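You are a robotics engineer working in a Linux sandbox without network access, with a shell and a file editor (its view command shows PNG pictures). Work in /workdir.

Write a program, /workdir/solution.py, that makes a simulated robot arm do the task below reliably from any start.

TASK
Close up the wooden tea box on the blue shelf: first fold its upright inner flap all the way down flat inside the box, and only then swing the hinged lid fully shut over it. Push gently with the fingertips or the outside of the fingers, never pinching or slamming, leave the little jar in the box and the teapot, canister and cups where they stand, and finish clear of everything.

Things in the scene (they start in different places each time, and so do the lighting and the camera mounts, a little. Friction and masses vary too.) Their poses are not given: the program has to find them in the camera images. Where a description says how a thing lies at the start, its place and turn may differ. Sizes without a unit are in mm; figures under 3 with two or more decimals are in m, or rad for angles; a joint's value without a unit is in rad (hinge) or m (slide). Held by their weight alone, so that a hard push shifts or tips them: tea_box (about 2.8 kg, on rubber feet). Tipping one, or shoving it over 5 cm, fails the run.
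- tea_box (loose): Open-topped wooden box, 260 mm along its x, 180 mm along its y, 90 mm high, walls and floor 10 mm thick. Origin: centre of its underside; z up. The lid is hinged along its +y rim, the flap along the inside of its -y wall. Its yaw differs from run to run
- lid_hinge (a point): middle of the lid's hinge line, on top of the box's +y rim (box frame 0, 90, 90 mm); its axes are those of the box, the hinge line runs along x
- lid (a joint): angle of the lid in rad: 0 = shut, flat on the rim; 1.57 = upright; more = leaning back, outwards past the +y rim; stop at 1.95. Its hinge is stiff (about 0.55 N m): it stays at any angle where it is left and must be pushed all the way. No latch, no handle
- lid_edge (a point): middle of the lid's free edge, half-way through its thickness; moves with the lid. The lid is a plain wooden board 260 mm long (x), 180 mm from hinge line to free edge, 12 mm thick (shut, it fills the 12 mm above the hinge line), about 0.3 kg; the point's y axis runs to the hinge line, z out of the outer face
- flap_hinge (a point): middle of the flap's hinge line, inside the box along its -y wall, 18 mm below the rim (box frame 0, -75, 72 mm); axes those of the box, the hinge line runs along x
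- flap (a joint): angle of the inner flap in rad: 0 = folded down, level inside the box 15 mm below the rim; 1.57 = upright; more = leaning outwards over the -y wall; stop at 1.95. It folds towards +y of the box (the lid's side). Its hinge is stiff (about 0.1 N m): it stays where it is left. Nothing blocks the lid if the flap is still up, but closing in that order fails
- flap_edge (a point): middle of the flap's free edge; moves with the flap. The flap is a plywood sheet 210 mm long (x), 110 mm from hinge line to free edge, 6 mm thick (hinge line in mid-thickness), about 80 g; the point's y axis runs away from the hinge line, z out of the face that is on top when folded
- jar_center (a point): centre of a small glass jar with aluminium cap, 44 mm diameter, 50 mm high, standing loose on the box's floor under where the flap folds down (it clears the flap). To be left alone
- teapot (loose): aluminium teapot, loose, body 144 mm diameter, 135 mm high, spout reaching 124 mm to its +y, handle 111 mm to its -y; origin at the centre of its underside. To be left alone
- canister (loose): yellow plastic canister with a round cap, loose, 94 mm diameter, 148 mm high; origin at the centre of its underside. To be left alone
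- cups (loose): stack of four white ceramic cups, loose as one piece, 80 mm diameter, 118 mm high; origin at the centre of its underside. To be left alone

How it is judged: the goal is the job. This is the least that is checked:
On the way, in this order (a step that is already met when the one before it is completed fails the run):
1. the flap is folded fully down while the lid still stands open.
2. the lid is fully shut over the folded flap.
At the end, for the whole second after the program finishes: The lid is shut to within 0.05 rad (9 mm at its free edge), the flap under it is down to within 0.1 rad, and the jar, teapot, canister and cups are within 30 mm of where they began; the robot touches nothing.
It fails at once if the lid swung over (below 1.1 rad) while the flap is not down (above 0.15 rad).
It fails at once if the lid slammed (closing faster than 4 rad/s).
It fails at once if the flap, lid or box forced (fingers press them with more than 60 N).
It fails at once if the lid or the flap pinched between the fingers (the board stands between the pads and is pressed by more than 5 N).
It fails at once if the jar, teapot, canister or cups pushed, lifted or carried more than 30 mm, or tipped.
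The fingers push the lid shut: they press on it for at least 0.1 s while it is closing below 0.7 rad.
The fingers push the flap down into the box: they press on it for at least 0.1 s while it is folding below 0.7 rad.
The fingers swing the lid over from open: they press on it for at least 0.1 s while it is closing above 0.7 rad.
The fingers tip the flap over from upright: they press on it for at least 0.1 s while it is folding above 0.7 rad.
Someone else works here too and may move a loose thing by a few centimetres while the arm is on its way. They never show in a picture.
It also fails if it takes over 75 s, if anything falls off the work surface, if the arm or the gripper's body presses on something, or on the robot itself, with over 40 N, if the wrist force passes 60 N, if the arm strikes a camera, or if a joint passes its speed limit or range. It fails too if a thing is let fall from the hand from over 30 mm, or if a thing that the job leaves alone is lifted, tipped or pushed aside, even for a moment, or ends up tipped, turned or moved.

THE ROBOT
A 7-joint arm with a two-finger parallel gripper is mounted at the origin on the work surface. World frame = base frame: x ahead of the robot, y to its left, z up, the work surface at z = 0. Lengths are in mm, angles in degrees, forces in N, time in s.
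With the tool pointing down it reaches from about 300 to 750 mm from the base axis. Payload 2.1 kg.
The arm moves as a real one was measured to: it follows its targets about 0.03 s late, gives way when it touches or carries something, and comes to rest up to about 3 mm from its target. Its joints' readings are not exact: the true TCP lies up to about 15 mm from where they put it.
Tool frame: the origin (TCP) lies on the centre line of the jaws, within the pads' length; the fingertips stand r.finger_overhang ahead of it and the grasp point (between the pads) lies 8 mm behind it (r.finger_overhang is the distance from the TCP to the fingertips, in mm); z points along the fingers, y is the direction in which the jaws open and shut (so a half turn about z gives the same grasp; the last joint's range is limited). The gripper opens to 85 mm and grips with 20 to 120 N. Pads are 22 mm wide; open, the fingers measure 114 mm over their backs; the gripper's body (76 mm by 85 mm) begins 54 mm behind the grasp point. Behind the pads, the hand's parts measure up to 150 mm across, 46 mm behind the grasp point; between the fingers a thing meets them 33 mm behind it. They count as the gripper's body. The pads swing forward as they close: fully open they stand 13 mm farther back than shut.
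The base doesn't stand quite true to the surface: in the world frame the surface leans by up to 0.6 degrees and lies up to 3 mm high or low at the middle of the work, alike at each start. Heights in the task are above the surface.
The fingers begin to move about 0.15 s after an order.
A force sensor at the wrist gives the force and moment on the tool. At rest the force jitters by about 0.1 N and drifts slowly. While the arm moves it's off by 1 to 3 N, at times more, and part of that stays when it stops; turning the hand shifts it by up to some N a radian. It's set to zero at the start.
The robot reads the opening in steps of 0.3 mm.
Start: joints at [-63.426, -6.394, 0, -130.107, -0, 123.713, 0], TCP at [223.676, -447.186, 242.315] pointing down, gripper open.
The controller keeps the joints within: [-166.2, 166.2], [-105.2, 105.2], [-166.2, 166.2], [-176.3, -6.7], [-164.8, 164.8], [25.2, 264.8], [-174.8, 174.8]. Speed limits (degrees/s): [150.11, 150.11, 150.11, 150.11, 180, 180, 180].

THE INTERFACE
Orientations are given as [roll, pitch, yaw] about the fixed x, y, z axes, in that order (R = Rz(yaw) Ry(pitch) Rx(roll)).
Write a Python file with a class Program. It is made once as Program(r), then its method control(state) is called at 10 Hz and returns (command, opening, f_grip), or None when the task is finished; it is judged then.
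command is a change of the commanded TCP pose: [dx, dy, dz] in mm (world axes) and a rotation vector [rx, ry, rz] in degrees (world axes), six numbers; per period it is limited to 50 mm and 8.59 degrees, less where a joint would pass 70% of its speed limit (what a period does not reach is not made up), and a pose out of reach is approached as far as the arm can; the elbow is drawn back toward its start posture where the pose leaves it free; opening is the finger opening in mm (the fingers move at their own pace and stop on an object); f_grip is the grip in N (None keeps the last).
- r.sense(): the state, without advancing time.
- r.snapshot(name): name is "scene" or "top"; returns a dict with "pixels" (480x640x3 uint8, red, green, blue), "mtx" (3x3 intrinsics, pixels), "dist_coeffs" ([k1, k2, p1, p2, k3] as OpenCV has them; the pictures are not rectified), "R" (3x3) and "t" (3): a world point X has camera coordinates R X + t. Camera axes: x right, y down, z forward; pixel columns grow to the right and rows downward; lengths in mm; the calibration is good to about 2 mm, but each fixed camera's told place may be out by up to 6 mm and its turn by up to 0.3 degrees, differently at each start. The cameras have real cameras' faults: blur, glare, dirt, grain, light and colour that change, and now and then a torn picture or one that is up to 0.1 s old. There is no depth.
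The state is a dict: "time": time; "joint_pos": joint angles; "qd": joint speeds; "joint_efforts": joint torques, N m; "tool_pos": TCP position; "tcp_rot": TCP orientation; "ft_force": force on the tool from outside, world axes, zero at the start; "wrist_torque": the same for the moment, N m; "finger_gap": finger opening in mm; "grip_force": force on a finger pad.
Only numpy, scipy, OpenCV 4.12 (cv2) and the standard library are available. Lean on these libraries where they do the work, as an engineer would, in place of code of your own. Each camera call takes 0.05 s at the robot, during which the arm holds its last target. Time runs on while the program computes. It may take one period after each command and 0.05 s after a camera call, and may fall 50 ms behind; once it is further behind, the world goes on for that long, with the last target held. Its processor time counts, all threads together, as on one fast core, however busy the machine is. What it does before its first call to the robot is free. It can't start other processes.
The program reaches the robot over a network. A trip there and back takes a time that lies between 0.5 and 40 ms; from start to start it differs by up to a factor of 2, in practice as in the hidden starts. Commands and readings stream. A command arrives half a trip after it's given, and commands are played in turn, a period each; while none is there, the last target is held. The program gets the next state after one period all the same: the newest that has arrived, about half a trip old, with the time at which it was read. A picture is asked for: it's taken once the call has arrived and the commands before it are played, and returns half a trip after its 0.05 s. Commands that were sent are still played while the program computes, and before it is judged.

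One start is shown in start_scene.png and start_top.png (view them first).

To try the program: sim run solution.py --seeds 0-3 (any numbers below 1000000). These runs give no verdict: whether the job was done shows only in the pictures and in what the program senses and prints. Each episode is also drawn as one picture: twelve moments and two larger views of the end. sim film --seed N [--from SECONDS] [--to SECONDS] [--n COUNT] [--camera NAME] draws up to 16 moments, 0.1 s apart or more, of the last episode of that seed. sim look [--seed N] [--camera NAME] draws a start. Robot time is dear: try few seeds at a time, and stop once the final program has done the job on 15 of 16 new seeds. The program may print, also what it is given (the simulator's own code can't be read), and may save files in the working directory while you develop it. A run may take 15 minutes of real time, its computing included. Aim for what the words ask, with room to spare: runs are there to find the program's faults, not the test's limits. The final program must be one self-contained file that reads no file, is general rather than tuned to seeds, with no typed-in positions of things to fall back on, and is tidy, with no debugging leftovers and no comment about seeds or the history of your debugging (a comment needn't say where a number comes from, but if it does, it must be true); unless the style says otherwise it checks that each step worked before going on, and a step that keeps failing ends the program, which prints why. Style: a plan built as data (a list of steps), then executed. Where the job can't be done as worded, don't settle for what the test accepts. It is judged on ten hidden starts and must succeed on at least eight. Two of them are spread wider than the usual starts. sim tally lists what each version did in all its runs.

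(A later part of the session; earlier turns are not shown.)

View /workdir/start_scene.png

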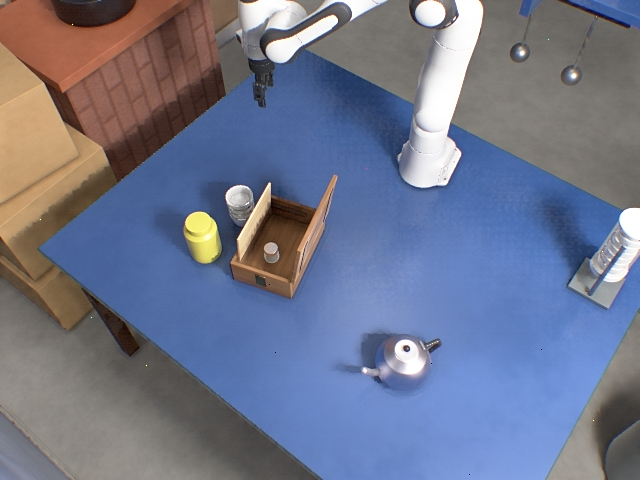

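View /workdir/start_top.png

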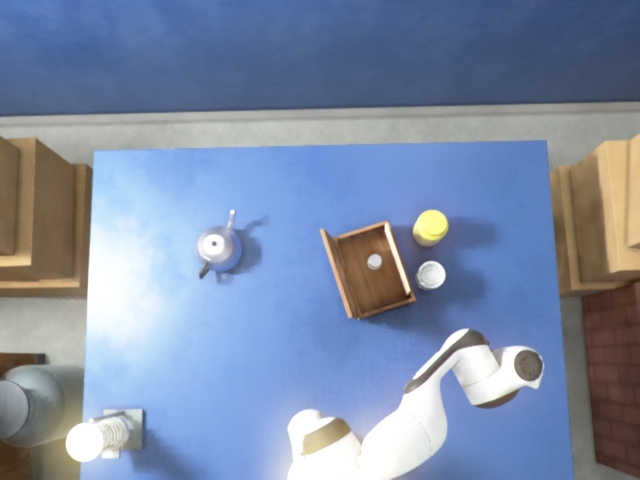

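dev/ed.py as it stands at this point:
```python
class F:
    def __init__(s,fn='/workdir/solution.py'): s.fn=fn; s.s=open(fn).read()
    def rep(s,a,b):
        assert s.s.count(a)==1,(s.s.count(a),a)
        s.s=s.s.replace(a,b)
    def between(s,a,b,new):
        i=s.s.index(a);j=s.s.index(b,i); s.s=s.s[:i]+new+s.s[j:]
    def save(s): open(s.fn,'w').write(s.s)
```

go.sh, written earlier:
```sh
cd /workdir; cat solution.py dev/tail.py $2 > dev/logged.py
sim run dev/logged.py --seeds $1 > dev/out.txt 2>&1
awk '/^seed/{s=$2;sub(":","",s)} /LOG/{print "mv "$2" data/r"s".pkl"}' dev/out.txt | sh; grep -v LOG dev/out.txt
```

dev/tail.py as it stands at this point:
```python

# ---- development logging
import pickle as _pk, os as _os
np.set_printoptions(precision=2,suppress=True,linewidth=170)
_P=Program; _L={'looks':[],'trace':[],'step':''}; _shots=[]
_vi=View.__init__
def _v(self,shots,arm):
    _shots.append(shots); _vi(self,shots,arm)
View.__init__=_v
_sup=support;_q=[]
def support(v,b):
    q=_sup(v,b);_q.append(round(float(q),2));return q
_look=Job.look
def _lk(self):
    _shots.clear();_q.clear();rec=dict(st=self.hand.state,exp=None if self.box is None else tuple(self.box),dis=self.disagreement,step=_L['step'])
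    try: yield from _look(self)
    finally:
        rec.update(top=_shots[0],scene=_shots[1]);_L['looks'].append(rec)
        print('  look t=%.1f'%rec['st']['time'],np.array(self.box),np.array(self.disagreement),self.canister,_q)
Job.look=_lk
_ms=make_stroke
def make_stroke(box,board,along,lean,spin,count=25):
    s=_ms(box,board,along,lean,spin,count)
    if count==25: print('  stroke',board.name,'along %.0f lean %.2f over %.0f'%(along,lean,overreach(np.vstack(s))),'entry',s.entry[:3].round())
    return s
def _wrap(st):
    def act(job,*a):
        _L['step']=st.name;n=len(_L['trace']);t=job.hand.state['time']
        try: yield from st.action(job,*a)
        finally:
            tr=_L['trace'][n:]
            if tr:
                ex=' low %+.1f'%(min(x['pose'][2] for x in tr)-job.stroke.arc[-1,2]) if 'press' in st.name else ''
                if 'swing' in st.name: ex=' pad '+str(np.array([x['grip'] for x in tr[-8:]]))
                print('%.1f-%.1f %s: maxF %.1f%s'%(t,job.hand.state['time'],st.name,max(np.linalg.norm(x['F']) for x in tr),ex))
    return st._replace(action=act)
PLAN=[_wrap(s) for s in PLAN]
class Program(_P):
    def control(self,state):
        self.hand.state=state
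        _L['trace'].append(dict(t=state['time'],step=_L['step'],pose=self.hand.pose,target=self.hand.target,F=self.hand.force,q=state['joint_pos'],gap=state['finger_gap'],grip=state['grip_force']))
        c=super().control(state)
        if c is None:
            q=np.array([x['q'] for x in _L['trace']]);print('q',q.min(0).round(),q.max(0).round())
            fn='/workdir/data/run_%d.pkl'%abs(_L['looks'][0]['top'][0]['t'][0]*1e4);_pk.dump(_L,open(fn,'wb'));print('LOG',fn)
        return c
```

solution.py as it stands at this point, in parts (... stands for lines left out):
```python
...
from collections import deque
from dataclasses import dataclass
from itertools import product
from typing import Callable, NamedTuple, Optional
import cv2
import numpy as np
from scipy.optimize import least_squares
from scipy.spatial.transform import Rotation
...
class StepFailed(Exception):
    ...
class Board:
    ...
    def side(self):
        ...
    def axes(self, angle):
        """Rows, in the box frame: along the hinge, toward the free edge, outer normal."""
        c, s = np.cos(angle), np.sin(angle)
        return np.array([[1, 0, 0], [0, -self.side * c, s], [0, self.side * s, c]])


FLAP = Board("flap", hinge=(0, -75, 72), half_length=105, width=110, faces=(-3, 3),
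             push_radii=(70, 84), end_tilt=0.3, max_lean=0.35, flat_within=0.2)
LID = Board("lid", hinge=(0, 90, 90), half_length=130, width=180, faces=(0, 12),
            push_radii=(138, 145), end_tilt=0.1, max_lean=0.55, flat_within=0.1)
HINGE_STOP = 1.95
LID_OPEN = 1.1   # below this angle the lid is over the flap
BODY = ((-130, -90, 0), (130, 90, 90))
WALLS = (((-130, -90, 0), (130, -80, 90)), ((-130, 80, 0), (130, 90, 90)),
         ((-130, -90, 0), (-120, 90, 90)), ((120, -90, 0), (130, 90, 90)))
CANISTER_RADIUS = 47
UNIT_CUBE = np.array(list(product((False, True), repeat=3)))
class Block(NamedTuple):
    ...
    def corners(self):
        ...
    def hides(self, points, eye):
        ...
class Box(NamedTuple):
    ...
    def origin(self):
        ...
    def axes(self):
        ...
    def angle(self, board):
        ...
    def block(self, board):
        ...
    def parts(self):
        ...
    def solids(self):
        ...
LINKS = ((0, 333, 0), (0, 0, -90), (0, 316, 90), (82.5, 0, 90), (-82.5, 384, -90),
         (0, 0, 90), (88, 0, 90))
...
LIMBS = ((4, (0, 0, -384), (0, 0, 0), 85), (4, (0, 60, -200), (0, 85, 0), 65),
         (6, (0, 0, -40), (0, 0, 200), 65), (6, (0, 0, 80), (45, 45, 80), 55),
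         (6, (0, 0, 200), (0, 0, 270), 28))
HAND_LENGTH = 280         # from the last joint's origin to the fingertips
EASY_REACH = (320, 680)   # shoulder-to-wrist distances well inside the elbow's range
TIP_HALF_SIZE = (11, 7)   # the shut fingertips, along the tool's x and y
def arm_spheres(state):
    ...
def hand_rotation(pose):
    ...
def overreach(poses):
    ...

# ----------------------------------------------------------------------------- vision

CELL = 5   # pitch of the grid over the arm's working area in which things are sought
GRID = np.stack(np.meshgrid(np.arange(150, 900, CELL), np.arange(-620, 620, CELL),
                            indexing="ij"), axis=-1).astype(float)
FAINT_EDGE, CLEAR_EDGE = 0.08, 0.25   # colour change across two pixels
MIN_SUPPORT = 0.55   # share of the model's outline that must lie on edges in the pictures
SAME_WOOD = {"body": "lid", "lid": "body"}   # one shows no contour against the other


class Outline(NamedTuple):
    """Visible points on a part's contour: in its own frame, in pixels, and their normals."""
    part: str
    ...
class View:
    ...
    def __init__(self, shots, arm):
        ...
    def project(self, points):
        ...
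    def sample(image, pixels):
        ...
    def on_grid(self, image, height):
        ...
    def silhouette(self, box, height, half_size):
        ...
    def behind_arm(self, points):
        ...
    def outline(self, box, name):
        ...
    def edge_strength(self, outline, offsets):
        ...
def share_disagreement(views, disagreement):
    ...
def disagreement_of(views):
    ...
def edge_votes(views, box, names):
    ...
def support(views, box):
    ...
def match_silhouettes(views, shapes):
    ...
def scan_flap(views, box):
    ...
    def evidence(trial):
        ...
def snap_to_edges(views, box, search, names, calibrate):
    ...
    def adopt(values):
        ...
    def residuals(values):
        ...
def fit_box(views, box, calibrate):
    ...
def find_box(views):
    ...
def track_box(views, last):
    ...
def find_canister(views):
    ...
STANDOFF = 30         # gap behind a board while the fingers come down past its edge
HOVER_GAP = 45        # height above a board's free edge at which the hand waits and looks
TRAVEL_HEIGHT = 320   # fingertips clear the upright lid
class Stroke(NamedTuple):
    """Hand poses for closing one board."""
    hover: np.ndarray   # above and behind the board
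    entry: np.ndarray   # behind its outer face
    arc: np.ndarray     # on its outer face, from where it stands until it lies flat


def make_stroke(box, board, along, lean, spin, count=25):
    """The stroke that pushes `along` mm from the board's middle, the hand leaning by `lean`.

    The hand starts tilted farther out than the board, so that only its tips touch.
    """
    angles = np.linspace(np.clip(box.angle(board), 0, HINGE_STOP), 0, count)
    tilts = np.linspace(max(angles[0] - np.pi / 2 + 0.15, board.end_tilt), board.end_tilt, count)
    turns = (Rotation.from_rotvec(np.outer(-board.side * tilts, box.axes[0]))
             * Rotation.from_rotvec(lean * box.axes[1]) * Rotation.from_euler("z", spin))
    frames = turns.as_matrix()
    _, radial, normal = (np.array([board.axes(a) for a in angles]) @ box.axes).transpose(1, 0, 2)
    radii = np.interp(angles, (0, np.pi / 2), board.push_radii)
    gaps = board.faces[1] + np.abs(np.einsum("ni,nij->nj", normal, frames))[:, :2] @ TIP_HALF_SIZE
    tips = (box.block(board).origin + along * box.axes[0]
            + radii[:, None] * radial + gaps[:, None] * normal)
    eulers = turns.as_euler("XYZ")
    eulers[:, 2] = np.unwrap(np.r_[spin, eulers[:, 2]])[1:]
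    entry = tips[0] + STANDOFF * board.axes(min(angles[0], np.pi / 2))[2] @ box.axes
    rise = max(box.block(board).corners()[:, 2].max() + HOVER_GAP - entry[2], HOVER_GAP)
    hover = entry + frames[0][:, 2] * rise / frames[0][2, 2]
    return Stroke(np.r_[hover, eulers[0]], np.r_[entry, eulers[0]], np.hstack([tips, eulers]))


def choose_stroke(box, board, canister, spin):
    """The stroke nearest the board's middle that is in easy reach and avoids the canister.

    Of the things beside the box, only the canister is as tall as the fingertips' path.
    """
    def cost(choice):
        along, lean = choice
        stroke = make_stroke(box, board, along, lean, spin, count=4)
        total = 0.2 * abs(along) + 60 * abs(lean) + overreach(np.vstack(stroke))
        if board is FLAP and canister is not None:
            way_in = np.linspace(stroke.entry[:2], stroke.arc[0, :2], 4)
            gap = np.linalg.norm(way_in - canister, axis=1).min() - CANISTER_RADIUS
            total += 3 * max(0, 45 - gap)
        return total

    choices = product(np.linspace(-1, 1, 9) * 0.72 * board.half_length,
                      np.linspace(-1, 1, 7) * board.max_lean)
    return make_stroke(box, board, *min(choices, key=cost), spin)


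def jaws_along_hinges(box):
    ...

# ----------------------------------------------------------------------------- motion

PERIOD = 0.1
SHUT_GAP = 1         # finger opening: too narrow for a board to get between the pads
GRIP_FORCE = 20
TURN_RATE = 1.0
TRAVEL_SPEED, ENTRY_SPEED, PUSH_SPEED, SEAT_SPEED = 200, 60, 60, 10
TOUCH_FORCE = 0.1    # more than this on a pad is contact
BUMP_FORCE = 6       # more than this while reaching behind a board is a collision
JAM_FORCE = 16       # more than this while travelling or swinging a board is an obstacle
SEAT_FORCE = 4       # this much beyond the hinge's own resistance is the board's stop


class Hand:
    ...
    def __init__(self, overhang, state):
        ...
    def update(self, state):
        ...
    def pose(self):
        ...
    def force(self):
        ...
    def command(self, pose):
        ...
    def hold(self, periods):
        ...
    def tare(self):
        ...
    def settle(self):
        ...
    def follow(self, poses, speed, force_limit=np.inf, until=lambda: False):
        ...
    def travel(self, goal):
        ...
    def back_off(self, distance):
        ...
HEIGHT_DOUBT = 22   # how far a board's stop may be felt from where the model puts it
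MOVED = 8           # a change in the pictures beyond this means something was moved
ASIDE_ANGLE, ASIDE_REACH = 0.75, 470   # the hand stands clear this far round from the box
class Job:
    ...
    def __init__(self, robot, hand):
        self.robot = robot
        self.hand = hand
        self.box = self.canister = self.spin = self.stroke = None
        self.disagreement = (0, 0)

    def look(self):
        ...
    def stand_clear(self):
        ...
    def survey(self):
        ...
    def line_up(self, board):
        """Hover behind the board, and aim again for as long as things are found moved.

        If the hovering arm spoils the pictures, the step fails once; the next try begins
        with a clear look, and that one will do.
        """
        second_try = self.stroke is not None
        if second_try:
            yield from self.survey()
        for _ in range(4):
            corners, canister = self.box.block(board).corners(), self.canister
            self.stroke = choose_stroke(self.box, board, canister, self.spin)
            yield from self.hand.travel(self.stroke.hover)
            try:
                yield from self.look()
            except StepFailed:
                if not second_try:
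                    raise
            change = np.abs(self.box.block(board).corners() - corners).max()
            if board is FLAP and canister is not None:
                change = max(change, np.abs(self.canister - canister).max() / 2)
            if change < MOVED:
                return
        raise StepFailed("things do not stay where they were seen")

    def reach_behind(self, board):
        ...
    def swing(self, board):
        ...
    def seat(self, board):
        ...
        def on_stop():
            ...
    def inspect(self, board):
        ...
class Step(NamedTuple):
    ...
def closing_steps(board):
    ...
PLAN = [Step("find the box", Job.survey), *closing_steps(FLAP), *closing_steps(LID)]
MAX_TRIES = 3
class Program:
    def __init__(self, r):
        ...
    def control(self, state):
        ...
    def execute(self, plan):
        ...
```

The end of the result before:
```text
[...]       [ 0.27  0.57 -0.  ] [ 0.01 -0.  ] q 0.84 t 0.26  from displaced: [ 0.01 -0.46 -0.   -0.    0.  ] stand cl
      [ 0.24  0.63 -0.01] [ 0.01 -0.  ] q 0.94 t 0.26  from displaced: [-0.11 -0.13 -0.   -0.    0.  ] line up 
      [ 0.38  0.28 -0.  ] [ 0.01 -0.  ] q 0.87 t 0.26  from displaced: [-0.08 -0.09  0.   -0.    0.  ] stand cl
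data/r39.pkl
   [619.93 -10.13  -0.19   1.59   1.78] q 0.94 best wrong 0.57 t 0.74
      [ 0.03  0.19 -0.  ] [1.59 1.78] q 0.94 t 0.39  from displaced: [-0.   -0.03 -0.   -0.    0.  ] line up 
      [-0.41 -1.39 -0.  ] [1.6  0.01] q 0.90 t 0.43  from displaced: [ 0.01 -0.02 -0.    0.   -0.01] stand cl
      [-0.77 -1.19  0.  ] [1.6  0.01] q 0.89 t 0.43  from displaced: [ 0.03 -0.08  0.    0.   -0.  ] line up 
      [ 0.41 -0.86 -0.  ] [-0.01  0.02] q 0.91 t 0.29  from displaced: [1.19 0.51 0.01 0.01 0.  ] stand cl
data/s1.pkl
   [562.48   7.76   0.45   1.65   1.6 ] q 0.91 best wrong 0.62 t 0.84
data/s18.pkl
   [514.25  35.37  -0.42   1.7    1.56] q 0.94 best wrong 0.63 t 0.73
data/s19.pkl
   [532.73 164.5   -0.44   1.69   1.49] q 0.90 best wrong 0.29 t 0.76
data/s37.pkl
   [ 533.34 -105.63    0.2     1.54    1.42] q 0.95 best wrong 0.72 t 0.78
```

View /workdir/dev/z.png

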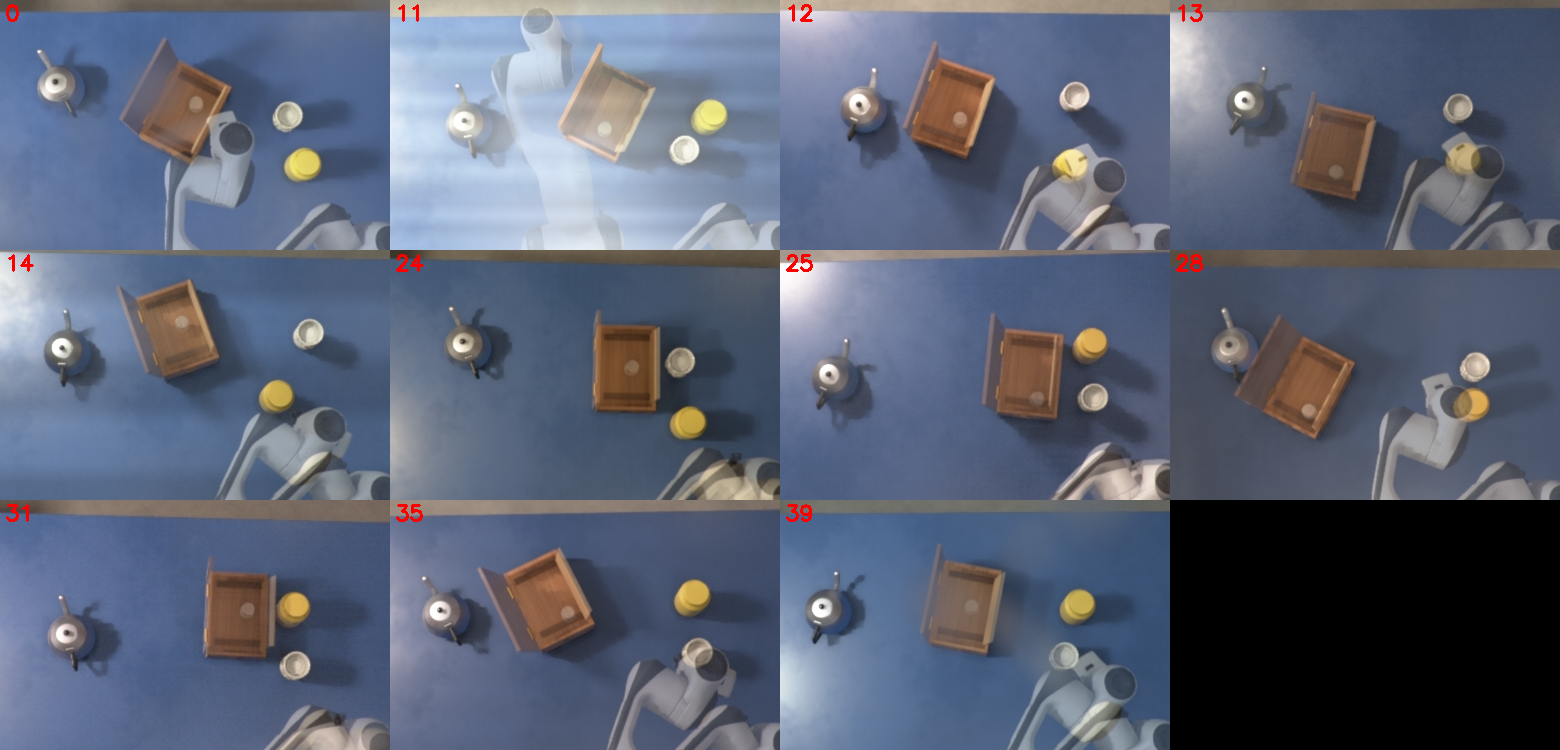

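```bash
cd /workdir; python3 - <<'E'
import sys;sys.path.insert(0,'dev')
from ed import F
f=F()
f.rep("flat_within=0.2","flat_within=0.3")
f.rep("MIN_SUPPORT = 0.55","MIN_SUPPORT = 0.65")
f.save()
E
cat > dev/inject.py <<'E'
# fault injection: stale first estimate, then a flap stroke and a lid stroke that are off after the last look
_n={'look':0,'flap':0,'lid':0}
_l2=Job.look
def _lk2(self):
    yield from _l2(self)
    _n['look']+=1
    if _n['look']==1: self.box=self.box._replace(x=self.box.x-25,y=self.box.y+35)
Job.look=_lk2
def _w2(st):
    if not st.name.startswith('reach'): return st
    def act(job,board):
        _n[board.name]+=1
        if _n[board.name]==1:
            d=np.r_[(-135*job.box.axes[0] if board is FLAP else -42*job.box.axes[1]),0,0,0]
            job.stroke=Stroke(*(p+d for p in job.stroke)); yield from job.hand.follow([job.stroke.hover],100); yield from job.hand.settle()
        yield from st.action(job,board)
    return st._replace(action=act)
PLAN=[_w2(s) for s in PLAN]
E
sh dev/go.sh 11 dev/inject.py
cat > dev/reach.py <<'E'
import sys;sys.path.insert(0,'/workdir')
from solution import *
np.set_printoptions(precision=2,suppress=True,linewidth=150)
def fk(q):
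    p=np.zeros(3);R=np.eye(3)
    for (a,d,al),t in zip(LINKS,q):
        c,s=np.cos(np.radians(al)),np.sin(np.radians(al));R=R@[[1,0,0],[0,c,-s],[0,s,c]];p=p+R@[a,0,d];c,s=np.cos(t),np.sin(t);R=R@[[c,-s,0],[s,c,0],[0,0,1]]
    return p+280.4*R[:,2],R
rng=np.random.default_rng(1);Q=[];bad=0
for i in range(150):
    b=Box(rng.uniform(410,740),rng.uniform(-270,270),rng.uniform(-.7,.7),rng.uniform(1.45,1.92),rng.uniform(1.33,1.9));sp=jaws_along_hinges(b)
    for bd in (FLAP,LID):
        s=choose_stroke(b,bd,None,sp);up=s.hover.copy();up[2]=max(up[2],320)
        for k,p in enumerate((up,s.hover,s.entry,s.arc[12],s.arc[-1])):
            R=hand_rotation(p).as_matrix();be=np.arctan2(p[1],p[0])
            def f(q):
                a,B=fk(q);return np.r_[a-p[:3],200*(B-R).ravel(),q[2]]
            r=least_squares(f,[be,0,0,-2,0,2,be-p[5]],max_nfev=40);Q.append(np.degrees(r.x))
            if r.cost>1 or Q[-1][3]>-40: print(np.array(b),bd.name,k,round(np.sqrt(2*r.cost)),Q[-1].round())
print(np.min(Q,0),np.max(Q,0))
E
OPENBLAS_NUM_THREADS=1 python3 dev/reach.py
```

```text
seed 11: ran (67.84 s, 4.66 s of it while the program computed)
  peaks (forces smoothed over 0.04 s; joint_speed as a share of its limit): {'wrist_N': 16.39, 'joint_speed': 0.29}
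  printed:
      look t=0.0 [603.56 -89.22  -0.47   1.56   1.78] [-5.72  2.22] [ 580. -395.] [0.92, 0.92, 0.92, 0.57, 0.56, 0.31, 0.92]
    0.0-1.4 find the box: maxF 0.1
      stroke flap along 0 lean 0.00 over 0 entry [ 517. -175.  151.]
      look t=5.2 [603.61 -89.17  -0.47   1.56   1.78] [-5.72  2.22] [ 585. -395.] [0.49, 0.92, 0.92, 0.92]
      stroke flap along 0 lean 0.00 over 0 entry [ 542. -210.  151.]
      look t=7.9 [603.62 -89.16  -0.47   1.56   1.78] [-5.72  2.22] [ 590. -390.] [0.92, 0.92, 0.92, 0.92]
    1.4-8.8 line up behind the flap: maxF 4.3
    10.8-12.4 reach down behind the flap: maxF 1.1
    12.4-15.4 swing the flap over: maxF 1.1 pad [0. 0. 0. 0. 0. 0. 0. 0.]
    'swing the flap over' failed: the fingers missed the flap or slipped off it
      look t=20.0 [603.59 -89.16  -0.47   1.56   1.78] [-5.72  2.22] [ 580. -395.] [0.92, 0.92, 0.92, 0.92]
      stroke flap along 0 lean 0.00 over 0 entry [ 542. -210.  151.]
      look t=23.5 [603.64 -89.16  -0.47   1.56   1.78] [-5.72  2.22] [ 590. -390.] [0.92, 0.92, 0.92, 0.92]
    15.4-24.4 line up behind the flap: maxF 2.9
    24.4-26.0 reach down behind the flap: maxF 1.1
    26.0-29.0 swing the flap over: maxF 2.2 pad [0.49 0.48 0.47 0.46 0.46 0.56 0.55 0.51]
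    29.0-30.8 press the flap home: maxF 5.6 low +3.7
      look t=35.7 [603.12 -90.01  -0.47   1.56   0.09] [-5.72  2.22] [ 580. -395.] [0.93, 0.93, 0.93, 0.93]
    30.8-36.6 stand clear and inspect the flap: maxF 5.3
      stroke lid along 0 lean 0.00 over 0 entry [667.  36. 235.]
      look t=40.3 [603.21 -89.75  -0.47   1.56   0.09] [-5.72  2.22] [ 580. -395.] [0.82, 0.82, 0.82, 0.82]
    36.6-41.1 line up behind the lid: maxF 1.6
    42.2-43.2 reach down behind the lid: maxF 15.6
    'reach down behind the lid' failed: the fingers met something behind the lid
      look t=47.8 [603.15 -89.99  -0.47   1.56   0.09] [-5.72  2.22] [ 580. -395.] [0.93, 0.93, 0.93, 0.93]
      stroke lid along 0 lean 0.00 over 0 entry [667.  36. 235.]
      look t=52.4 [603.22 -89.74  -0.47   1.56   0.1 ] [-5.72  2.22] [ 580. -395.] [0.84, 0.84, 0.84, 0.84]
    43.2-53.3 line up behind the lid: maxF 14.4
    53.3-54.9 reach down behind the lid: maxF 0.8
    54.9-59.2 swing the lid over: maxF 5.0 pad [0.88 0.87 0.84 0.83 0.82 0.81 0.79 0.8 ]
    59.2-61.2 press the lid home: maxF 4.3 low +5.0
      look t=65.8 [603.43 -89.63  -0.47   0.     0.1 ] [-5.72  2.22] [ 580. -395.] [0.93, 0.93, 0.93, 0.93]
    61.2-66.5 stand clear and inspect the lid: maxF 3.3
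    The flap is down and the lid is shut.
    q [ -63.  -21.  -19. -145.  -13.   94. -112.] [  4.  27.  17. -72.  33. 149.   0.]
seed 11 drawn, picture: /workdir/pics/film_26_11.png
1 run
[578.9  243.25  -0.5    1.9    1.51] lid 0 55 [ 56.  60. -20. -27. -22.  81. -30.]
[578.9  243.25  -0.5    1.9    1.51] lid 1 52 [ 56.  61. -20. -27. -22.  81. -30.]
[578.9  243.25  -0.5    1.9    1.51] lid 2 20 [ 51.  68. -23. -26. -18.  84. -31.]
[510.16 269.47  -0.33   1.85   1.68] lid 0 0 [ 57.  50.   0. -40. -37.  77. -25.]
[682.08 132.81  -0.52   1.83   1.8 ] lid 0 18 [ 50.  60. -22. -26. -20.  80. -32.]
[682.08 132.81  -0.52   1.83   1.8 ] lid 1 16 [ 50.  61. -22. -26. -19.  80. -32.]
[ 684.92 -242.1     0.46    1.83    1.86] flap 0 67 [-49.  58.  19. -27.  14.  81.  34.]
[ 684.92 -242.1     0.46    1.83    1.86] flap 1 51 [-48.  65.  17. -27.  13.  85.  31.]
[ 684.92 -242.1     0.46    1.83    1.86] flap 2 29 [-45.  71.  18. -27.  13.  88.  31.]
[ 551.12 -203.84    0.65    1.77    1.8 ] flap 0 15 [-47.  56.  19. -27.  11.  70.  26.]
[ 551.12 -203.84    0.65    1.77    1.8 ] flap 1 0 [-41.  56.  -0. -39.  25.  78.  17.]
[708.93 218.1   -0.56   1.63   1.59] lid 0 21 [ 50.  59. -20. -27. -17.  88. -23.]
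[708.93 218.1   -0.56   1.63   1.59] lid 1 20 [ 50.  59. -20. -27. -17.  88. -23.]
[708.93 218.1   -0.56   1.63   1.59] lid 2 4 [ 45.  66. -18. -26. -17.  93. -23.]
[716.77 201.68  -0.51   1.82   1.71] lid 0 62 [ 52.  61. -22. -26. -19.  87. -31.]
[716.77 201.68  -0.51   1.82   1.71] lid 1 60 [ 53.  62. -26. -26. -16.  87. -31.]
[716.77 201.68  -0.51   1.82   1.71] lid 2 35 [ 47.  68. -23. -27. -17.  92. -31.]
[709.72 137.63  -0.45   1.84   1.5 ] lid 0 17 [ 50.  60. -22. -26. -20.  82. -36.]
[709.72 137.63  -0.45   1.84   1.5 ] lid 1 14 [ 50.  61. -22. -27. -20.  83. -35.]
[ -53.15  -35.94  -25.59 -153.8   -65.75   69.86 -130.16] [ 60.91  70.71  18.91 -26.06  41.8  162.28 128.4 ]
```

```bash
cd /workdir; python3 - <<'E'
import sys;sys.path.insert(0,'dev')
from ed import F
f=F()
f.between("def make_stroke","    turns = (Rotation",'''def make_stroke(box, board, along, lean, tilt_share, spin, count=25):
    """The stroke that pushes `along` mm from the board's middle, the hand leaning by `lean`.

    With a `tilt_share` of 1 the hand starts tilted farther out than the board, so that only
    the fingertips touch; less gains reach, and the board's edge may meet the fingers' side.
    """
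    angles = np.linspace(np.clip(box.angle(board), 0, HINGE_STOP), 0, count)
    slant = angles[0] - np.pi / 2
    tilts = np.linspace(tilt_share * max(slant + 0.15, board.end_tilt), board.end_tilt, count)
''')
f.rep('''    entry = tips[0] + STANDOFF * board.axes(min(angles[0], np.pi / 2))[2] @ box.axes
''','''    standoff = STANDOFF + (board.width - radii[0]) * np.sin(max(slant - tilts[0], 0))
    entry = tips[0] + standoff * board.axes(min(angles[0], np.pi / 2))[2] @ box.axes
''')
f.between("        along, lean = choice","        if board is FLAP and canister",'''        along, lean, tilt_share = choice
        stroke = make_stroke(box, board, *choice, spin, count=4)
        total = (0.2 * abs(along) + 60 * abs(lean) + 50 * (1 - tilt_share)
                 + 2 * overreach(np.vstack(stroke)))
''')
f.rep("* board.max_lean)","* board.max_lean, (1, 0.5, 0))")
f.rep("= 200, 60, 60, 10","= 200, 45, 60, 10")
f.rep('''        self.box = self.canister = self.spin = self.stroke = None
''','''        self.box = self.canister = None   # as last seen
        self.spin = None                  # the hand's yaw, kept for the whole job
        self.stroke = None                # the stroke under way; None while the hand is clear
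''')
f.rep('''raise StepFailed("things do not stay''','''raise StepFailed("things do not stay''')
f.save()
t=F('dev/tail.py')
t.rep("def make_stroke(box,board,along,lean,spin","def make_stroke(box,board,along,lean,ts,spin")
t.rep("_ms(box,board,along,lean,spin","_ms(box,board,along,lean,ts,spin")
t.rep("'entry',s.entry[:3].round()","'tilt',ts")
t.save()
E
OPENBLAS_NUM_THREADS=1 python3 dev/reach.py; cat solution.py; awk 'length>100' solution.py
```

```text
[ -53.15  -35.94   -0.   -153.8   -65.75   69.86 -130.16] [ 60.91  49.49   0.   -44.68  41.8  162.28 128.4 ]
"""Close the tea box: fold the inner flap down, then swing the lid shut over it.

A model of the box is fitted to the pictures of both cameras. Each board is pushed round
its hinge with the tips of the shut fingers and pressed lightly onto its stop; the wrist
force and a fresh look confirm it. The job is the list PLAN, which Program executes.

Units: mm, rad, N, s (degrees only at the robot's interface).
"""
from collections import deque
from dataclasses import dataclass
from itertools import product
from typing import Callable, NamedTuple, Optional

import cv2
import numpy as np
from scipy.optimize import least_squares
from scipy.spatial.transform import Rotation

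cv2.setNumThreads(1)


class StepFailed(Exception):
    """A step did not have the result it should; the message says why."""


# ------------------------------------------------------------------------- the things

@dataclass(frozen=True)
class Board:
    """A board hinged along the box's x axis, and how it is to be pushed."""
    name: str
    hinge: tuple        # middle of the hinge line, box frame
    half_length: float
    width: float        # from hinge line to free edge
    faces: tuple        # inner and outer face, from the hinge line along the outer normal
    push_radii: tuple   # fingertips' distance from the hinge: board flat, board upright
    end_tilt: float     # the hand's tilt toward the hinge side once the board lies flat
    max_lean: float     # the most the hand may lean along the hinge to gain reach
    flat_within: float  # the largest angle that the pictures may show for a flat board

    @property
    def side(self):
        return np.sign(self.hinge[1])

    def axes(self, angle):
        """Rows, in the box frame: along the hinge, toward the free edge, outer normal."""
        c, s = np.cos(angle), np.sin(angle)
        return np.array([[1, 0, 0], [0, -self.side * c, s], [0, self.side * s, c]])


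FLAP = Board("flap", hinge=(0, -75, 72), half_length=105, width=110, faces=(-3, 3),
             push_radii=(70, 84), end_tilt=0.3, max_lean=0.35, flat_within=0.3)
LID = Board("lid", hinge=(0, 90, 90), half_length=130, width=180, faces=(0, 12),
            push_radii=(138, 145), end_tilt=0.1, max_lean=0.55, flat_within=0.1)
HINGE_STOP = 1.95
LID_OPEN = 1.1   # below this angle the lid is over the flap
BODY = ((-130, -90, 0), (130, 90, 90))
WALLS = (((-130, -90, 0), (130, -80, 90)), ((-130, 80, 0), (130, 90, 90)),
         ((-130, -90, 0), (-120, 90, 90)), ((120, -90, 0), (130, 90, 90)))
CANISTER_RADIUS = 47
UNIT_CUBE = np.array(list(product((False, True), repeat=3)))


class Block(NamedTuple):
    """A cuboid from low to high in a frame whose axes are the rows of `axes`."""
    origin: np.ndarray
    axes: np.ndarray
    low: tuple
    high: tuple

    def corners(self):
        return self.origin + np.where(UNIT_CUBE, self.high, self.low) @ self.axes

    def hides(self, points, eye):
        """For each point, whether the block stands between it and the eye."""
        start = (points - self.origin) @ self.axes.T
        ray = (eye - points) @ self.axes.T + 1e-9
        a, b = (self.low - start) / ray, (self.high - start) / ray
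        enters, leaves = np.minimum(a, b).max(axis=1), np.maximum(a, b).min(axis=1)
        return leaves > np.maximum(enters, 0) + 5e-4


class Box(NamedTuple):
    """Where the tea box stands and how far its boards are open."""
    x: float
    y: float
    yaw: float
    lid: float
    flap: float

    @property
    def origin(self):
        return np.array([self.x, self.y, 0.0])

    @property
    def axes(self):
        c, s = np.cos(self.yaw), np.sin(self.yaw)
        return np.array([[c, s, 0], [-s, c, 0], [0, 0, 1]])

    def angle(self, board):
        return getattr(self, board.name)

    def block(self, board):
        return Block(self.origin + board.hinge @ self.axes,
                     board.axes(self.angle(board)) @ self.axes,
                     (-board.half_length, 0, board.faces[0]),
                     (board.half_length, board.width, board.faces[1]))

    def parts(self):
        return {"body": Block(self.origin, self.axes, *BODY),
                "lid": self.block(LID), "flap": self.block(FLAP)}

    def solids(self):
        origin, axes = self.origin, self.axes
        return [Block(origin, axes, *wall) for wall in WALLS] + [self.block(LID), self.block(FLAP)]


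# ---------------------------------------------------------------------------- the arm

# Modified Denavit-Hartenberg parameters (a, d, alpha in degrees) of the seven joints.
LINKS = ((0, 333, 0), (0, 0, -90), (0, 316, 90), (82.5, 0, 90), (-82.5, 384, -90),
         (0, 0, 90), (88, 0, 90))
# Capsules round the forearm and the hand: link index, both ends in its frame, radius.
LIMBS = ((4, (0, 0, -384), (0, 0, 0), 85), (4, (0, 60, -200), (0, 85, 0), 65),
         (6, (0, 0, -40), (0, 0, 200), 65), (6, (0, 0, 80), (45, 45, 80), 55),
         (6, (0, 0, 200), (0, 0, 270), 28))
HAND_LENGTH = 280         # from the last joint's origin to the fingertips
EASY_REACH = (320, 680)   # shoulder-to-wrist distances well inside the elbow's range
TIP_HALF_SIZE = (11, 7)   # the shut fingertips, along the tool's x and y


def arm_spheres(state):
    """Centres and radii of spheres that cover the arm from the elbow to the fingertips."""
    place, turn, frames = np.zeros(3), Rotation.identity(), []
    for (a, d, alpha), q in zip(LINKS, state["joint_pos"]):
        turn = turn * Rotation.from_euler("x", alpha, degrees=True)
        place = place + turn.apply([a, 0, d])
        turn = turn * Rotation.from_euler("z", q, degrees=True)
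        frames.append((place, turn))
    centres = [frames[link][0] + frames[link][1].apply(np.linspace(start, end, 7))
               for link, start, end, _ in LIMBS]
    return np.vstack(centres), np.repeat([radius for *_, radius in LIMBS], 7)


def hand_rotation(pose):
    """Tool orientation of a pose: fingertip x, y, z and XYZ Euler angles from pointing down."""
    return Rotation.from_euler("XYZ", pose[..., 3:]) * Rotation.from_euler("x", np.pi)


def overreach(poses):
    """How far the wrist leaves EASY_REACH at the worst of the poses."""
    axis = hand_rotation(poses).apply([0, 0, 1])
    last_joint = poses[:, :3] - HAND_LENGTH * axis - [0, 0, LINKS[0][1]]
    across = np.linalg.norm(np.cross(last_joint, axis), axis=1) - LINKS[6][0]
    reach = np.hypot(across, (last_joint * axis).sum(axis=1))
    return max(0, reach.max() - EASY_REACH[1], EASY_REACH[0] - reach.min())


# ----------------------------------------------------------------------------- vision

CELL = 5   # pitch of the grid over the arm's working area in which things are sought
GRID = np.stack(np.meshgrid(np.arange(150, 900, CELL), np.arange(-620, 620, CELL),
                            indexing="ij"), axis=-1).astype(float)
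FAINT_EDGE, CLEAR_EDGE = 0.08, 0.25   # colour change across two pixels
MIN_SUPPORT = 0.65   # share of the model's outline that must lie on edges in the pictures
SAME_WOOD = {"body": "lid", "lid": "body"}   # one shows no contour against the other


class Outline(NamedTuple):
    """Visible points on a part's contour: in its own frame, in pixels, and their normals."""
    part: str
    local: np.ndarray
    pixels: np.ndarray
    normals: np.ndarray


class View:
    """One camera's look at the scene, as colour ratios that depend little on the light."""

    def __init__(self, shots, arm):
        self.R, self.t, self.mtx, self.dist = (
            np.asarray(shots[0][key], float) for key in ("R", "t", "mtx", "dist_coeffs"))
        self.eye = -self.R.T @ self.t
        self.arm = arm
        self.shift = np.zeros(3)   # how far this camera's calibration error displaces things
        a, b, c = (shot["pixels"] for shot in shots)
        median = np.maximum(np.minimum(a, b), np.minimum(np.maximum(a, b), c))
        r, g, b = cv2.split(cv2.GaussianBlur(median.astype(np.float32), (0, 0), 0.7) + 8)
        self.red = (r - g) / (r + g)
        self.yellow = (g - b) / (g + b) - self.red
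        self.colour = cv2.merge([4 * self.red, 2 * self.yellow, 0.6 * np.log(g)])
        self.red_blue = cv2.merge([r, b])

    def project(self, points):
        """Pixels of world points (cv2.projectPoints spends too long on its Jacobians)."""
        camera = (points + self.shift) @ self.R.T + self.t
        ideal = camera[..., :2] / camera[..., 2:]
        r2 = (ideal ** 2).sum(axis=-1, keepdims=True)
        k1, k2, p1, p2, k3 = self.dist
        tangential = np.array([p2, p1])
        scale = 1 + r2 * (k1 + r2 * (k2 + r2 * k3)) + 2 * (ideal @ tangential)[..., None]
        seen = ideal * scale + r2 * tangential
        return seen @ self.mtx[:2, :2].T + self.mtx[:2, 2]

    @staticmethod
    def sample(image, pixels):
        return cv2.remap(image, pixels.astype(np.float32), None, cv2.INTER_LINEAR,
                         borderMode=cv2.BORDER_REPLICATE)

    def on_grid(self, image, height):
        """The image cast onto GRID at this height, less the shelf's own value."""
        cast = self.sample(image, self.project(np.insert(GRID, 2, height, axis=-1)))
        return cast - np.median(cast)

    def silhouette(self, box, height, half_size):
        """The box cast onto a patch of GRID at this height, centred on the box."""
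        patch = np.zeros((2 * half_size + 1,) * 2, np.float32)
        for part in box.parts().values():
            rays = part.corners() - self.eye
            cast = self.eye + rays * (height - self.eye[2]) / rays[:, 2:] - box.origin
            cells = np.round(cast[:, 1::-1] / CELL + half_size).astype(np.int32)
            cv2.fillConvexPoly(patch, cv2.convexHull(cells), 1.0)
        return patch

    def behind_arm(self, points):
        centres, radii = self.arm
        rays = points - self.eye
        along = rays / np.linalg.norm(rays, axis=1, keepdims=True) @ (centres - self.eye).T
        return (((centres - self.eye) ** 2).sum(axis=1) - along ** 2 < radii ** 2).any(axis=1)

    def outline(self, box, name):
        part = box.parts()[name]
        corners = part.corners()
        pixels = self.project(corners)
        first = cv2.convexHull(pixels.astype(np.float32), returnPoints=False).ravel()
        second = np.roll(first, -1)
        sides = pixels[second] - pixels[first]
        lengths = np.linalg.norm(sides, axis=1)
        ends = np.cumsum(lengths)
        stations = np.arange(1.5, ends[-1], 3)
        side = np.searchsorted(ends, stations)
        back = ((ends[side] - stations) / lengths[side])[:, None]
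        points = back * corners[first[side]] + (1 - back) * corners[second[side]]
        normals = (sides[:, ::-1] * [1, -1] / lengths[:, None])[side]
        seen = ~self.behind_arm(points)
        for solid in box.solids():
            seen &= ~solid.hides(points, self.eye)
        if name in SAME_WOOD:
            rays = points - self.eye
            beyond = points + 0.3 * rays + 7 * normals @ self.R[:2]
            seen &= ~box.parts()[SAME_WOOD[name]].hides(beyond, self.eye)
        points = points[seen]
        local = (points - part.origin) @ part.axes.T
        return Outline(name, local, self.project(points), normals[seen])

    def edge_strength(self, outline, offsets):
        """Colour change across the outline, for each point and each offset along its normal.

        The flap may stand against anything; the other parts must be less blue inside than out.
        """
        if not len(outline.pixels):
            return np.zeros((0, len(offsets)))
        normals = outline.normals[:, None]
        at = outline.pixels[:, None] + normals * np.asarray(offsets)[:, None]
        image = self.colour if outline.part == "flap" else self.red_blue
        inner, outer = self.sample(image, at - normals), self.sample(image, at + normals)
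        if outline.part == "flap":
            return np.linalg.norm(inner - outer, axis=-1)
        return np.maximum(3.5 * (inner - outer) @ [1, -1] / (inner + outer).sum(axis=-1), 0)


def share_disagreement(views, disagreement):
    """The two cameras place things a little apart (x, y); take the truth to lie midway."""
    for view, share in zip(views, (0.5, -0.5)):
        view.shift = share * np.append(disagreement, 0)


def disagreement_of(views):
    return tuple((views[0].shift - views[1].shift)[:2])


def edge_votes(views, box, names):
    """For each visible outline point of the named parts, 0..1: how surely it is on an edge.

    A faint edge counts where nothing near it is stronger, as under glare.
    """
    profiles = np.vstack([view.edge_strength(view.outline(box, name), [0, -6, -4, -2, 2, 4, 6])
                          for view, name in product(views, names)])
    level = np.clip(0.6 * profiles.max(axis=1), FAINT_EDGE, CLEAR_EDGE)
    return 1 - np.exp(-(profiles[:, 0] / level) ** 2)


def support(views, box):
    votes = edge_votes(views, box, box.parts())
    return votes.sum() / max(len(votes), 60)


def match_silhouettes(views, shapes):
    """Slide each shape (yaw, lid, flap) onto the wood in the pictures; the best box first."""
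    height, half_size, slack = 90, 64, 24
    redness = [view.on_grid(view.red, height) for view in views]
    smooth = [cv2.blur(red, (25, 25)) for red in redness]
    i, j = np.unravel_index(np.argmax(np.minimum(*smooth)), GRID.shape[:2])
    pad = half_size + slack
    woods = [np.pad(np.clip(2.4 * red / max(level[i, j], 0.02) - 1, -1, 1), pad)
             [i:i + 2 * pad + 1, j:j + 2 * pad + 1] for red, level in zip(redness, smooth)]
    found = []
    for shape in shapes:
        box = Box(*GRID[i, j], *shape)
        overlap = sum(cv2.matchTemplate(wood, view.silhouette(box, height, half_size), cv2.TM_CCORR)
                      for view, wood in zip(views, woods))
        _, best, _, (col, row) = cv2.minMaxLoc(overlap)
        found.append((best, Box(*(GRID[i, j] + CELL * (np.array([row, col]) - slack)), *shape)))
    return [box for _, box in sorted(found, reverse=True)]


def scan_flap(views, box):
    """The box with its flap at the angle, of its whole range, that the edges bear out best."""
    def evidence(trial):
        votes = edge_votes(views, trial, ["flap"])
        return (votes - 0.5).sum() / np.sqrt(len(votes) + 10)
    return max((box._replace(flap=angle) for angle in np.linspace(0, HINGE_STOP, 50)), key=evidence)


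def snap_to_edges(views, box, search, names, calibrate):
    """Fit the box to the edges within `search` pixels of the named parts' outlines.

    With `calibrate`, the cameras' disagreement is fitted too and left in the views.
    """
    offsets = np.arange(-search, search + 0.1, 0.25)
    matches = []
    for view, name in product(views, names):
        outline = view.outline(box, name)
        strength = view.edge_strength(outline, offsets) * np.exp(-0.5 * (offsets / search) ** 2)
        edges = outline.pixels + outline.normals * offsets[strength.argmax(axis=1), None]
< truncated lines 337-403 >
...> 0.5 else None


# ---------------------------------------------------------------------------- strokes

STANDOFF = 30         # gap behind a board while the fingers come down past its edge
HOVER_GAP = 45        # height above a board's free edge at which the hand waits and looks
TRAVEL_HEIGHT = 320   # fingertips clear the upright lid


class Stroke(NamedTuple):
    """Hand poses for closing one board."""
    hover: np.ndarray   # above and behind the board
    entry: np.ndarray   # behind its outer face
    arc: np.ndarray     # on its outer face, from where it stands until it lies flat


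def make_stroke(box, board, along, lean, tilt_share, spin, count=25):
    """The stroke that pushes `along` mm from the board's middle, the hand leaning by `lean`.

    With a `tilt_share` of 1 the hand starts tilted farther out than the board, so that only
    the fingertips touch; less gains reach, and the board's edge may meet the fingers' side.
    """
    angles = np.linspace(np.clip(box.angle(board), 0, HINGE_STOP), 0, count)
    slant = angles[0] - np.pi / 2
    tilts = np.linspace(tilt_share * max(slant + 0.15, board.end_tilt), board.end_tilt, count)
    turns = (Rotation.from_rotvec(np.outer(-board.side * tilts, box.axes[0]))
             * Rotation.from_rotvec(lean * box.axes[1]) * Rotation.from_euler("z", spin))
    frames = turns.as_matrix()
    _, radial, normal = (np.array([board.axes(a) for a in angles]) @ box.axes).transpose(1, 0, 2)
    radii = np.interp(angles, (0, np.pi / 2), board.push_radii)
    gaps = board.faces[1] + np.abs(np.einsum("ni,nij->nj", normal, frames))[:, :2] @ TIP_HALF_SIZE
    tips = (box.block(board).origin + along * box.axes[0]
            + radii[:, None] * radial + gaps[:, None] * normal)
    eulers = turns.as_euler("XYZ")
    eulers[:, 2] = np.unwrap(np.r_[spin, eulers[:, 2]])[1:]
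    standoff = STANDOFF + (board.width - radii[0]) * np.sin(max(slant - tilts[0], 0))
    entry = tips[0] + standoff * board.axes(min(angles[0], np.pi / 2))[2] @ box.axes
    rise = max(box.block(board).corners()[:, 2].max() + HOVER_GAP - entry[2], HOVER_GAP)
    hover = entry + frames[0][:, 2] * rise / frames[0][2, 2]
    return Stroke(np.r_[hover, eulers[0]], np.r_[entry, eulers[0]], np.hstack([tips, eulers]))


def choose_stroke(box, board, canister, spin):
    """The stroke nearest the board's middle that is in easy reach and avoids the canister.

    Of the things beside the box, only the canister is as tall as the fingertips' path.
    """
    def cost(choice):
        along, lean, tilt_share = choice
        stroke = make_stroke(box, board, *choice, spin, count=4)
        total = (0.2 * abs(along) + 60 * abs(lean) + 50 * (1 - tilt_share)
                 + 2 * overreach(np.vstack(stroke)))
        if board is FLAP and canister is not None:
            way_in = np.linspace(stroke.entry[:2], stroke.arc[0, :2], 4)
            gap = np.linalg.norm(way_in - canister, axis=1).min() - CANISTER_RADIUS
            total += 3 * max(0, 45 - gap)
        return total

    choices = product(np.linspace(-1, 1, 9) * 0.72 * board.half_length,
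                      np.linspace(-1, 1, 7) * board.max_lean, (1, 0.5, 0))
    return make_stroke(box, board, *min(choices, key=cost), spin)


def jaws_along_hinges(box):
    """Of the two hand yaws that set the jaws along the hinges, the one easier on the wrist."""
    bearing = np.arctan2(box.y, box.x)
    return bearing + (box.yaw - bearing) % np.pi - np.pi / 2


# ----------------------------------------------------------------------------- motion

PERIOD = 0.1
SHUT_GAP = 1         # finger opening: too narrow for a board to get between the pads
GRIP_FORCE = 20
TURN_RATE = 1.0
TRAVEL_SPEED, ENTRY_SPEED, PUSH_SPEED, SEAT_SPEED = 200, 45, 60, 10
TOUCH_FORCE = 0.1    # more than this on a pad is contact
BUMP_FORCE = 6       # more than this while reaching behind a board is a collision
JAM_FORCE = 16       # more than this while travelling or swinging a board is an obstacle
SEAT_FORCE = 4       # this much beyond the hinge's own resistance is the board's stop


class Hand:
    """Moves the fingertips. Its motions are generators that yield one command a period."""

    def __init__(self, overhang, state):
        self.overhang = overhang
        self.state = state
        self.pad_forces = deque(maxlen=6)
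        self.target = self.pose
        self.rest_force = np.array(state["ft_force"])

    def update(self, state):
        self.state = state
        self.pad_forces.append(state["grip_force"])

    @property
    def pose(self):
        turn = Rotation.from_euler("xyz", self.state["tcp_rot"], degrees=True)
        eulers = (turn * Rotation.from_euler("x", np.pi)).as_euler("XYZ")
        joints = np.radians(self.state["joint_pos"])
        eulers[2] = np.unwrap([joints[0] + joints[2] - joints[6], eulers[2]])[1]
        return np.r_[self.state["tool_pos"] + turn.apply([0, 0, self.overhang]), eulers]

    @property
    def force(self):
        return self.state["ft_force"] - self.rest_force

    def command(self, pose):
        old, new = hand_rotation(self.target), hand_rotation(pose)
        tip = [0, 0, self.overhang]
        shift = (pose[:3] - new.apply(tip)) - (self.target[:3] - old.apply(tip))
        self.target = pose
        return np.r_[shift, (new * old.inv()).as_rotvec(degrees=True)]

    def hold(self, periods):
        for _ in range(periods):
            yield np.zeros(6)

    def tare(self):
        """Come to rest and count forces from there."""
        yield from self.hold(3)
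        self.rest_force = np.array(self.state["ft_force"])

    def settle(self):
        """In free air: tare, and go on from where the arm really came to rest."""
        yield from self.tare()
        self.target = self.pose

    def follow(self, poses, speed, force_limit=np.inf, until=lambda: False):
        """Go through the poses, easing in and out; False if force or `until` cut that short."""
        path = np.vstack([self.target, *poses])
        legs = np.diff(path, axis=0)
        times = np.r_[0, np.cumsum(np.maximum(np.linalg.norm(legs[:, :3], axis=1) / speed,
                                              np.linalg.norm(legs[:, 3:], axis=1) / TURN_RATE))]
        ramp = np.ones(2 + int(speed / 50))
        paces = np.convolve(np.ones(int(times[-1] / PERIOD) + 1), ramp)
        for time in np.cumsum(paces) / paces.sum() * times[-1]:
            if np.linalg.norm(self.force) > force_limit or until():
                return False
            yield self.command(np.array([np.interp(time, times, values) for values in path.T]))
        return True

    def travel(self, goal):
        """Go up, across above everything, and down to the goal, with rounded corners."""
        corners = np.array([self.target, self.target, goal, goal])
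        corners[1:3, 2] = np.maximum(corners[1:3, 2], TRAVEL_HEIGHT)
        path = []
        for before, corner, after in zip(corners, corners[1:], corners[2:]):
            a, b = ((end - corner) * min(0.5, 40 / (np.linalg.norm((end - corner)[:3]) + 1e-6))
                    for end in (before, after))
            path += [corner + (1 - s) ** 2 * a + s ** 2 * b for s in np.linspace(0, 1, 7)]
        if not (yield from self.follow(path + [goal], TRAVEL_SPEED, JAM_FORCE)):
            raise StepFailed("the hand met something on its way")
        yield from self.settle()

    def back_off(self, distance):
        """Draw the fingers back along their own length."""
        back = hand_rotation(self.target).apply([0, 0, -distance])
        yield from self.follow([self.target + np.r_[back, 0, 0, 0]], TRAVEL_SPEED / 2)


# ------------------------------------------------------------------------------ steps

HEIGHT_DOUBT = 22   # how far a board's stop may be felt from where the model puts it
MOVED = 8           # a change in the pictures beyond this means something was moved
ASIDE_ANGLE, ASIDE_REACH = 0.75, 470   # the hand stands clear this far round from the box


class Job:
    """The steps of the job and what they have learnt. A step raises StepFailed if it fails."""

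    def __init__(self, robot, hand):
        self.robot = robot
        self.hand = hand
        self.box = self.canister = None   # as last seen
        self.spin = None                  # the hand's yaw, kept for the whole job
        self.stroke = None                # the stroke under way; None while the hand is clear
        self.disagreement = (0, 0)

    def look(self):
        """Update the box and the canister from fresh pictures."""
        arm = arm_spheres(self.hand.state)
        views = [View([self.robot.snapshot(name) for _ in range(3)], arm)
                 for name in ("top", "scene")]
        share_disagreement(views, self.disagreement)
        box = find_box(views) if self.box is None else track_box(views, self.box)
        if support(views, box) < MIN_SUPPORT:
            raise StepFailed("the box cannot be made out in the pictures")
        self.box, self.disagreement = box, disagreement_of(views)
        canister = find_canister(views)
        if canister is not None:
            self.canister = canister
        yield from self.hand.hold(1)

    def stand_clear(self):
        """Draw the fingers back and take the hand aside, out of the cameras' view of the box."""
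        yield from self.hand.back_off(HOVER_GAP)
        yield from self.hand.settle()
        flap_side = np.sign(np.cross(self.box.axes[1], self.box.origin)[2])
        bearing = np.arctan2(self.box.y, self.box.x) + flap_side * ASIDE_ANGLE
        yield from self.hand.travel(np.array([ASIDE_REACH * np.cos(bearing),
                                              ASIDE_REACH * np.sin(bearing),
                                              TRAVEL_HEIGHT, 0, 0, self.spin]))
        self.stroke = None

    def survey(self):
        """Get a clear look at the box."""
        if self.stroke is not None:
            yield from self.stand_clear()
        yield from self.look()
        if self.spin is None:
            self.spin = jaws_along_hinges(self.box)

    def line_up(self, board):
        """Hover behind the board, and aim again for as long as things are found moved.

        If the hovering arm spoils the pictures, the step fails once; the next try begins
        with a clear look, and that one will do.
        """
        second_try = self.stroke is not None
        if second_try:
            yield from self.survey()
        for _ in range(4):
            corners, canister = self.box.block(board).corners(), self.canister
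            self.stroke = choose_stroke(self.box, board, canister, self.spin)
            yield from self.hand.travel(self.stroke.hover)
            try:
                yield from self.look()
            except StepFailed:
                if not second_try:
                    raise
            change = np.abs(self.box.block(board).corners() - corners).max()
            if board is FLAP and canister is not None:
                change = max(change, np.abs(self.canister - canister).max() / 2)
            if change < MOVED:
                return
        raise StepFailed("things do not stay where they were seen")

    def reach_behind(self, board):
        if not (yield from self.hand.follow([self.stroke.entry], ENTRY_SPEED, BUMP_FORCE)):
            raise StepFailed(f"the fingers met something behind the {board.name}")

    def swing(self, board):
        """Push the board round until it is nearly flat; the pads must still feel it there."""
        arc = self.stroke.arc
        clear = arc[arc[:, 2] > arc[-1, 2] + 0.6 * HEIGHT_DOUBT]
        if not (yield from self.hand.follow(clear, PUSH_SPEED, JAM_FORCE)):
            raise StepFailed(f"the {board.name} resists more than its hinge would")
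        surely_met = arc[0, 2] - self.hand.target[2] > HEIGHT_DOUBT
        if surely_met and max(self.hand.pad_forces) < TOUCH_FORCE:
            raise StepFailed(f"the fingers missed the {board.name} or slipped off it")

    def seat(self, board):
        """Creep down until the board's stop is felt at both the wrist and the pads."""
        flat = self.stroke.arc[-1]
        beyond = flat - [0, 0, HEIGHT_DOUBT + 6, 0, 0, 0]
        yield from self.hand.tare()
        pad_at_rest = self.hand.pad_forces[-1]

        def on_stop():
            return (self.hand.force[2] > SEAT_FORCE
                    and self.hand.pad_forces[-1] - pad_at_rest > SEAT_FORCE / 4)

        if (yield from self.hand.follow([flat, beyond], SEAT_SPEED, 3 * SEAT_FORCE, on_stop)):
            raise StepFailed(f"the {board.name}'s stop was not felt")
        error = self.hand.pose[2] - flat[2]
        if abs(error) > HEIGHT_DOUBT:
            raise StepFailed(f"the fingers stopped {error:+.0f} mm from the flat {board.name}")
        self.box = self.box._replace(**{board.name: 0.0})

    def inspect(self, board):
        """Let go, stand clear and see that the board lies flat."""
        yield from self.survey()
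        if self.box.angle(board) > board.flat_within:
            raise StepFailed(f"the {board.name} is still {self.box.angle(board):.2f} rad open")


class Step(NamedTuple):
    name: str
    action: Callable
    args: tuple = ()
    retry_from: Optional[str] = None   # where to take the plan up again; by default this step


def closing_steps(board):
    first = f"line up behind the {board.name}"
    return [Step(first, Job.line_up, (board,)),
            Step(f"reach down behind the {board.name}", Job.reach_behind, (board,), first),
            Step(f"swing the {board.name} over", Job.swing, (board,), first),
            Step(f"press the {board.name} home", Job.seat, (board,), first),
            Step(f"stand clear and inspect the {board.name}", Job.inspect, (board,), first)]


PLAN = [Step("find the box", Job.survey), *closing_steps(FLAP), *closing_steps(LID)]
MAX_TRIES = 3


class Program:
    def __init__(self, r):
        self.hand = Hand(r.finger_overhang, r.sense())
        self.job = Job(r, self.hand)
        self.commands = self.execute(PLAN)

    def control(self, state):
        self.hand.update(state)
        command = next(self.commands, None)
        return None if command is None else (command, SHUT_GAP, GRIP_FORCE)

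    def execute(self, plan):
        names = [step.name for step in plan]
        failures = dict.fromkeys(names, 0)
        index = 0
        while index < len(plan):
            step = plan[index]
            try:
                yield from step.action(self.job, *step.args)
                index += 1
            except StepFailed as reason:
                failures[step.name] += 1
                print(f"'{step.name}' failed: {reason}")
                if failures[step.name] == MAX_TRIES:
                    print(f"Giving up: '{step.name}' failed {MAX_TRIES} times.")
                    yield from self.hand.back_off(2 * HOVER_GAP)
                    return
                index = names.index(step.retry_from or step.name)
        print("The flap is down and the lid is shut.")
```

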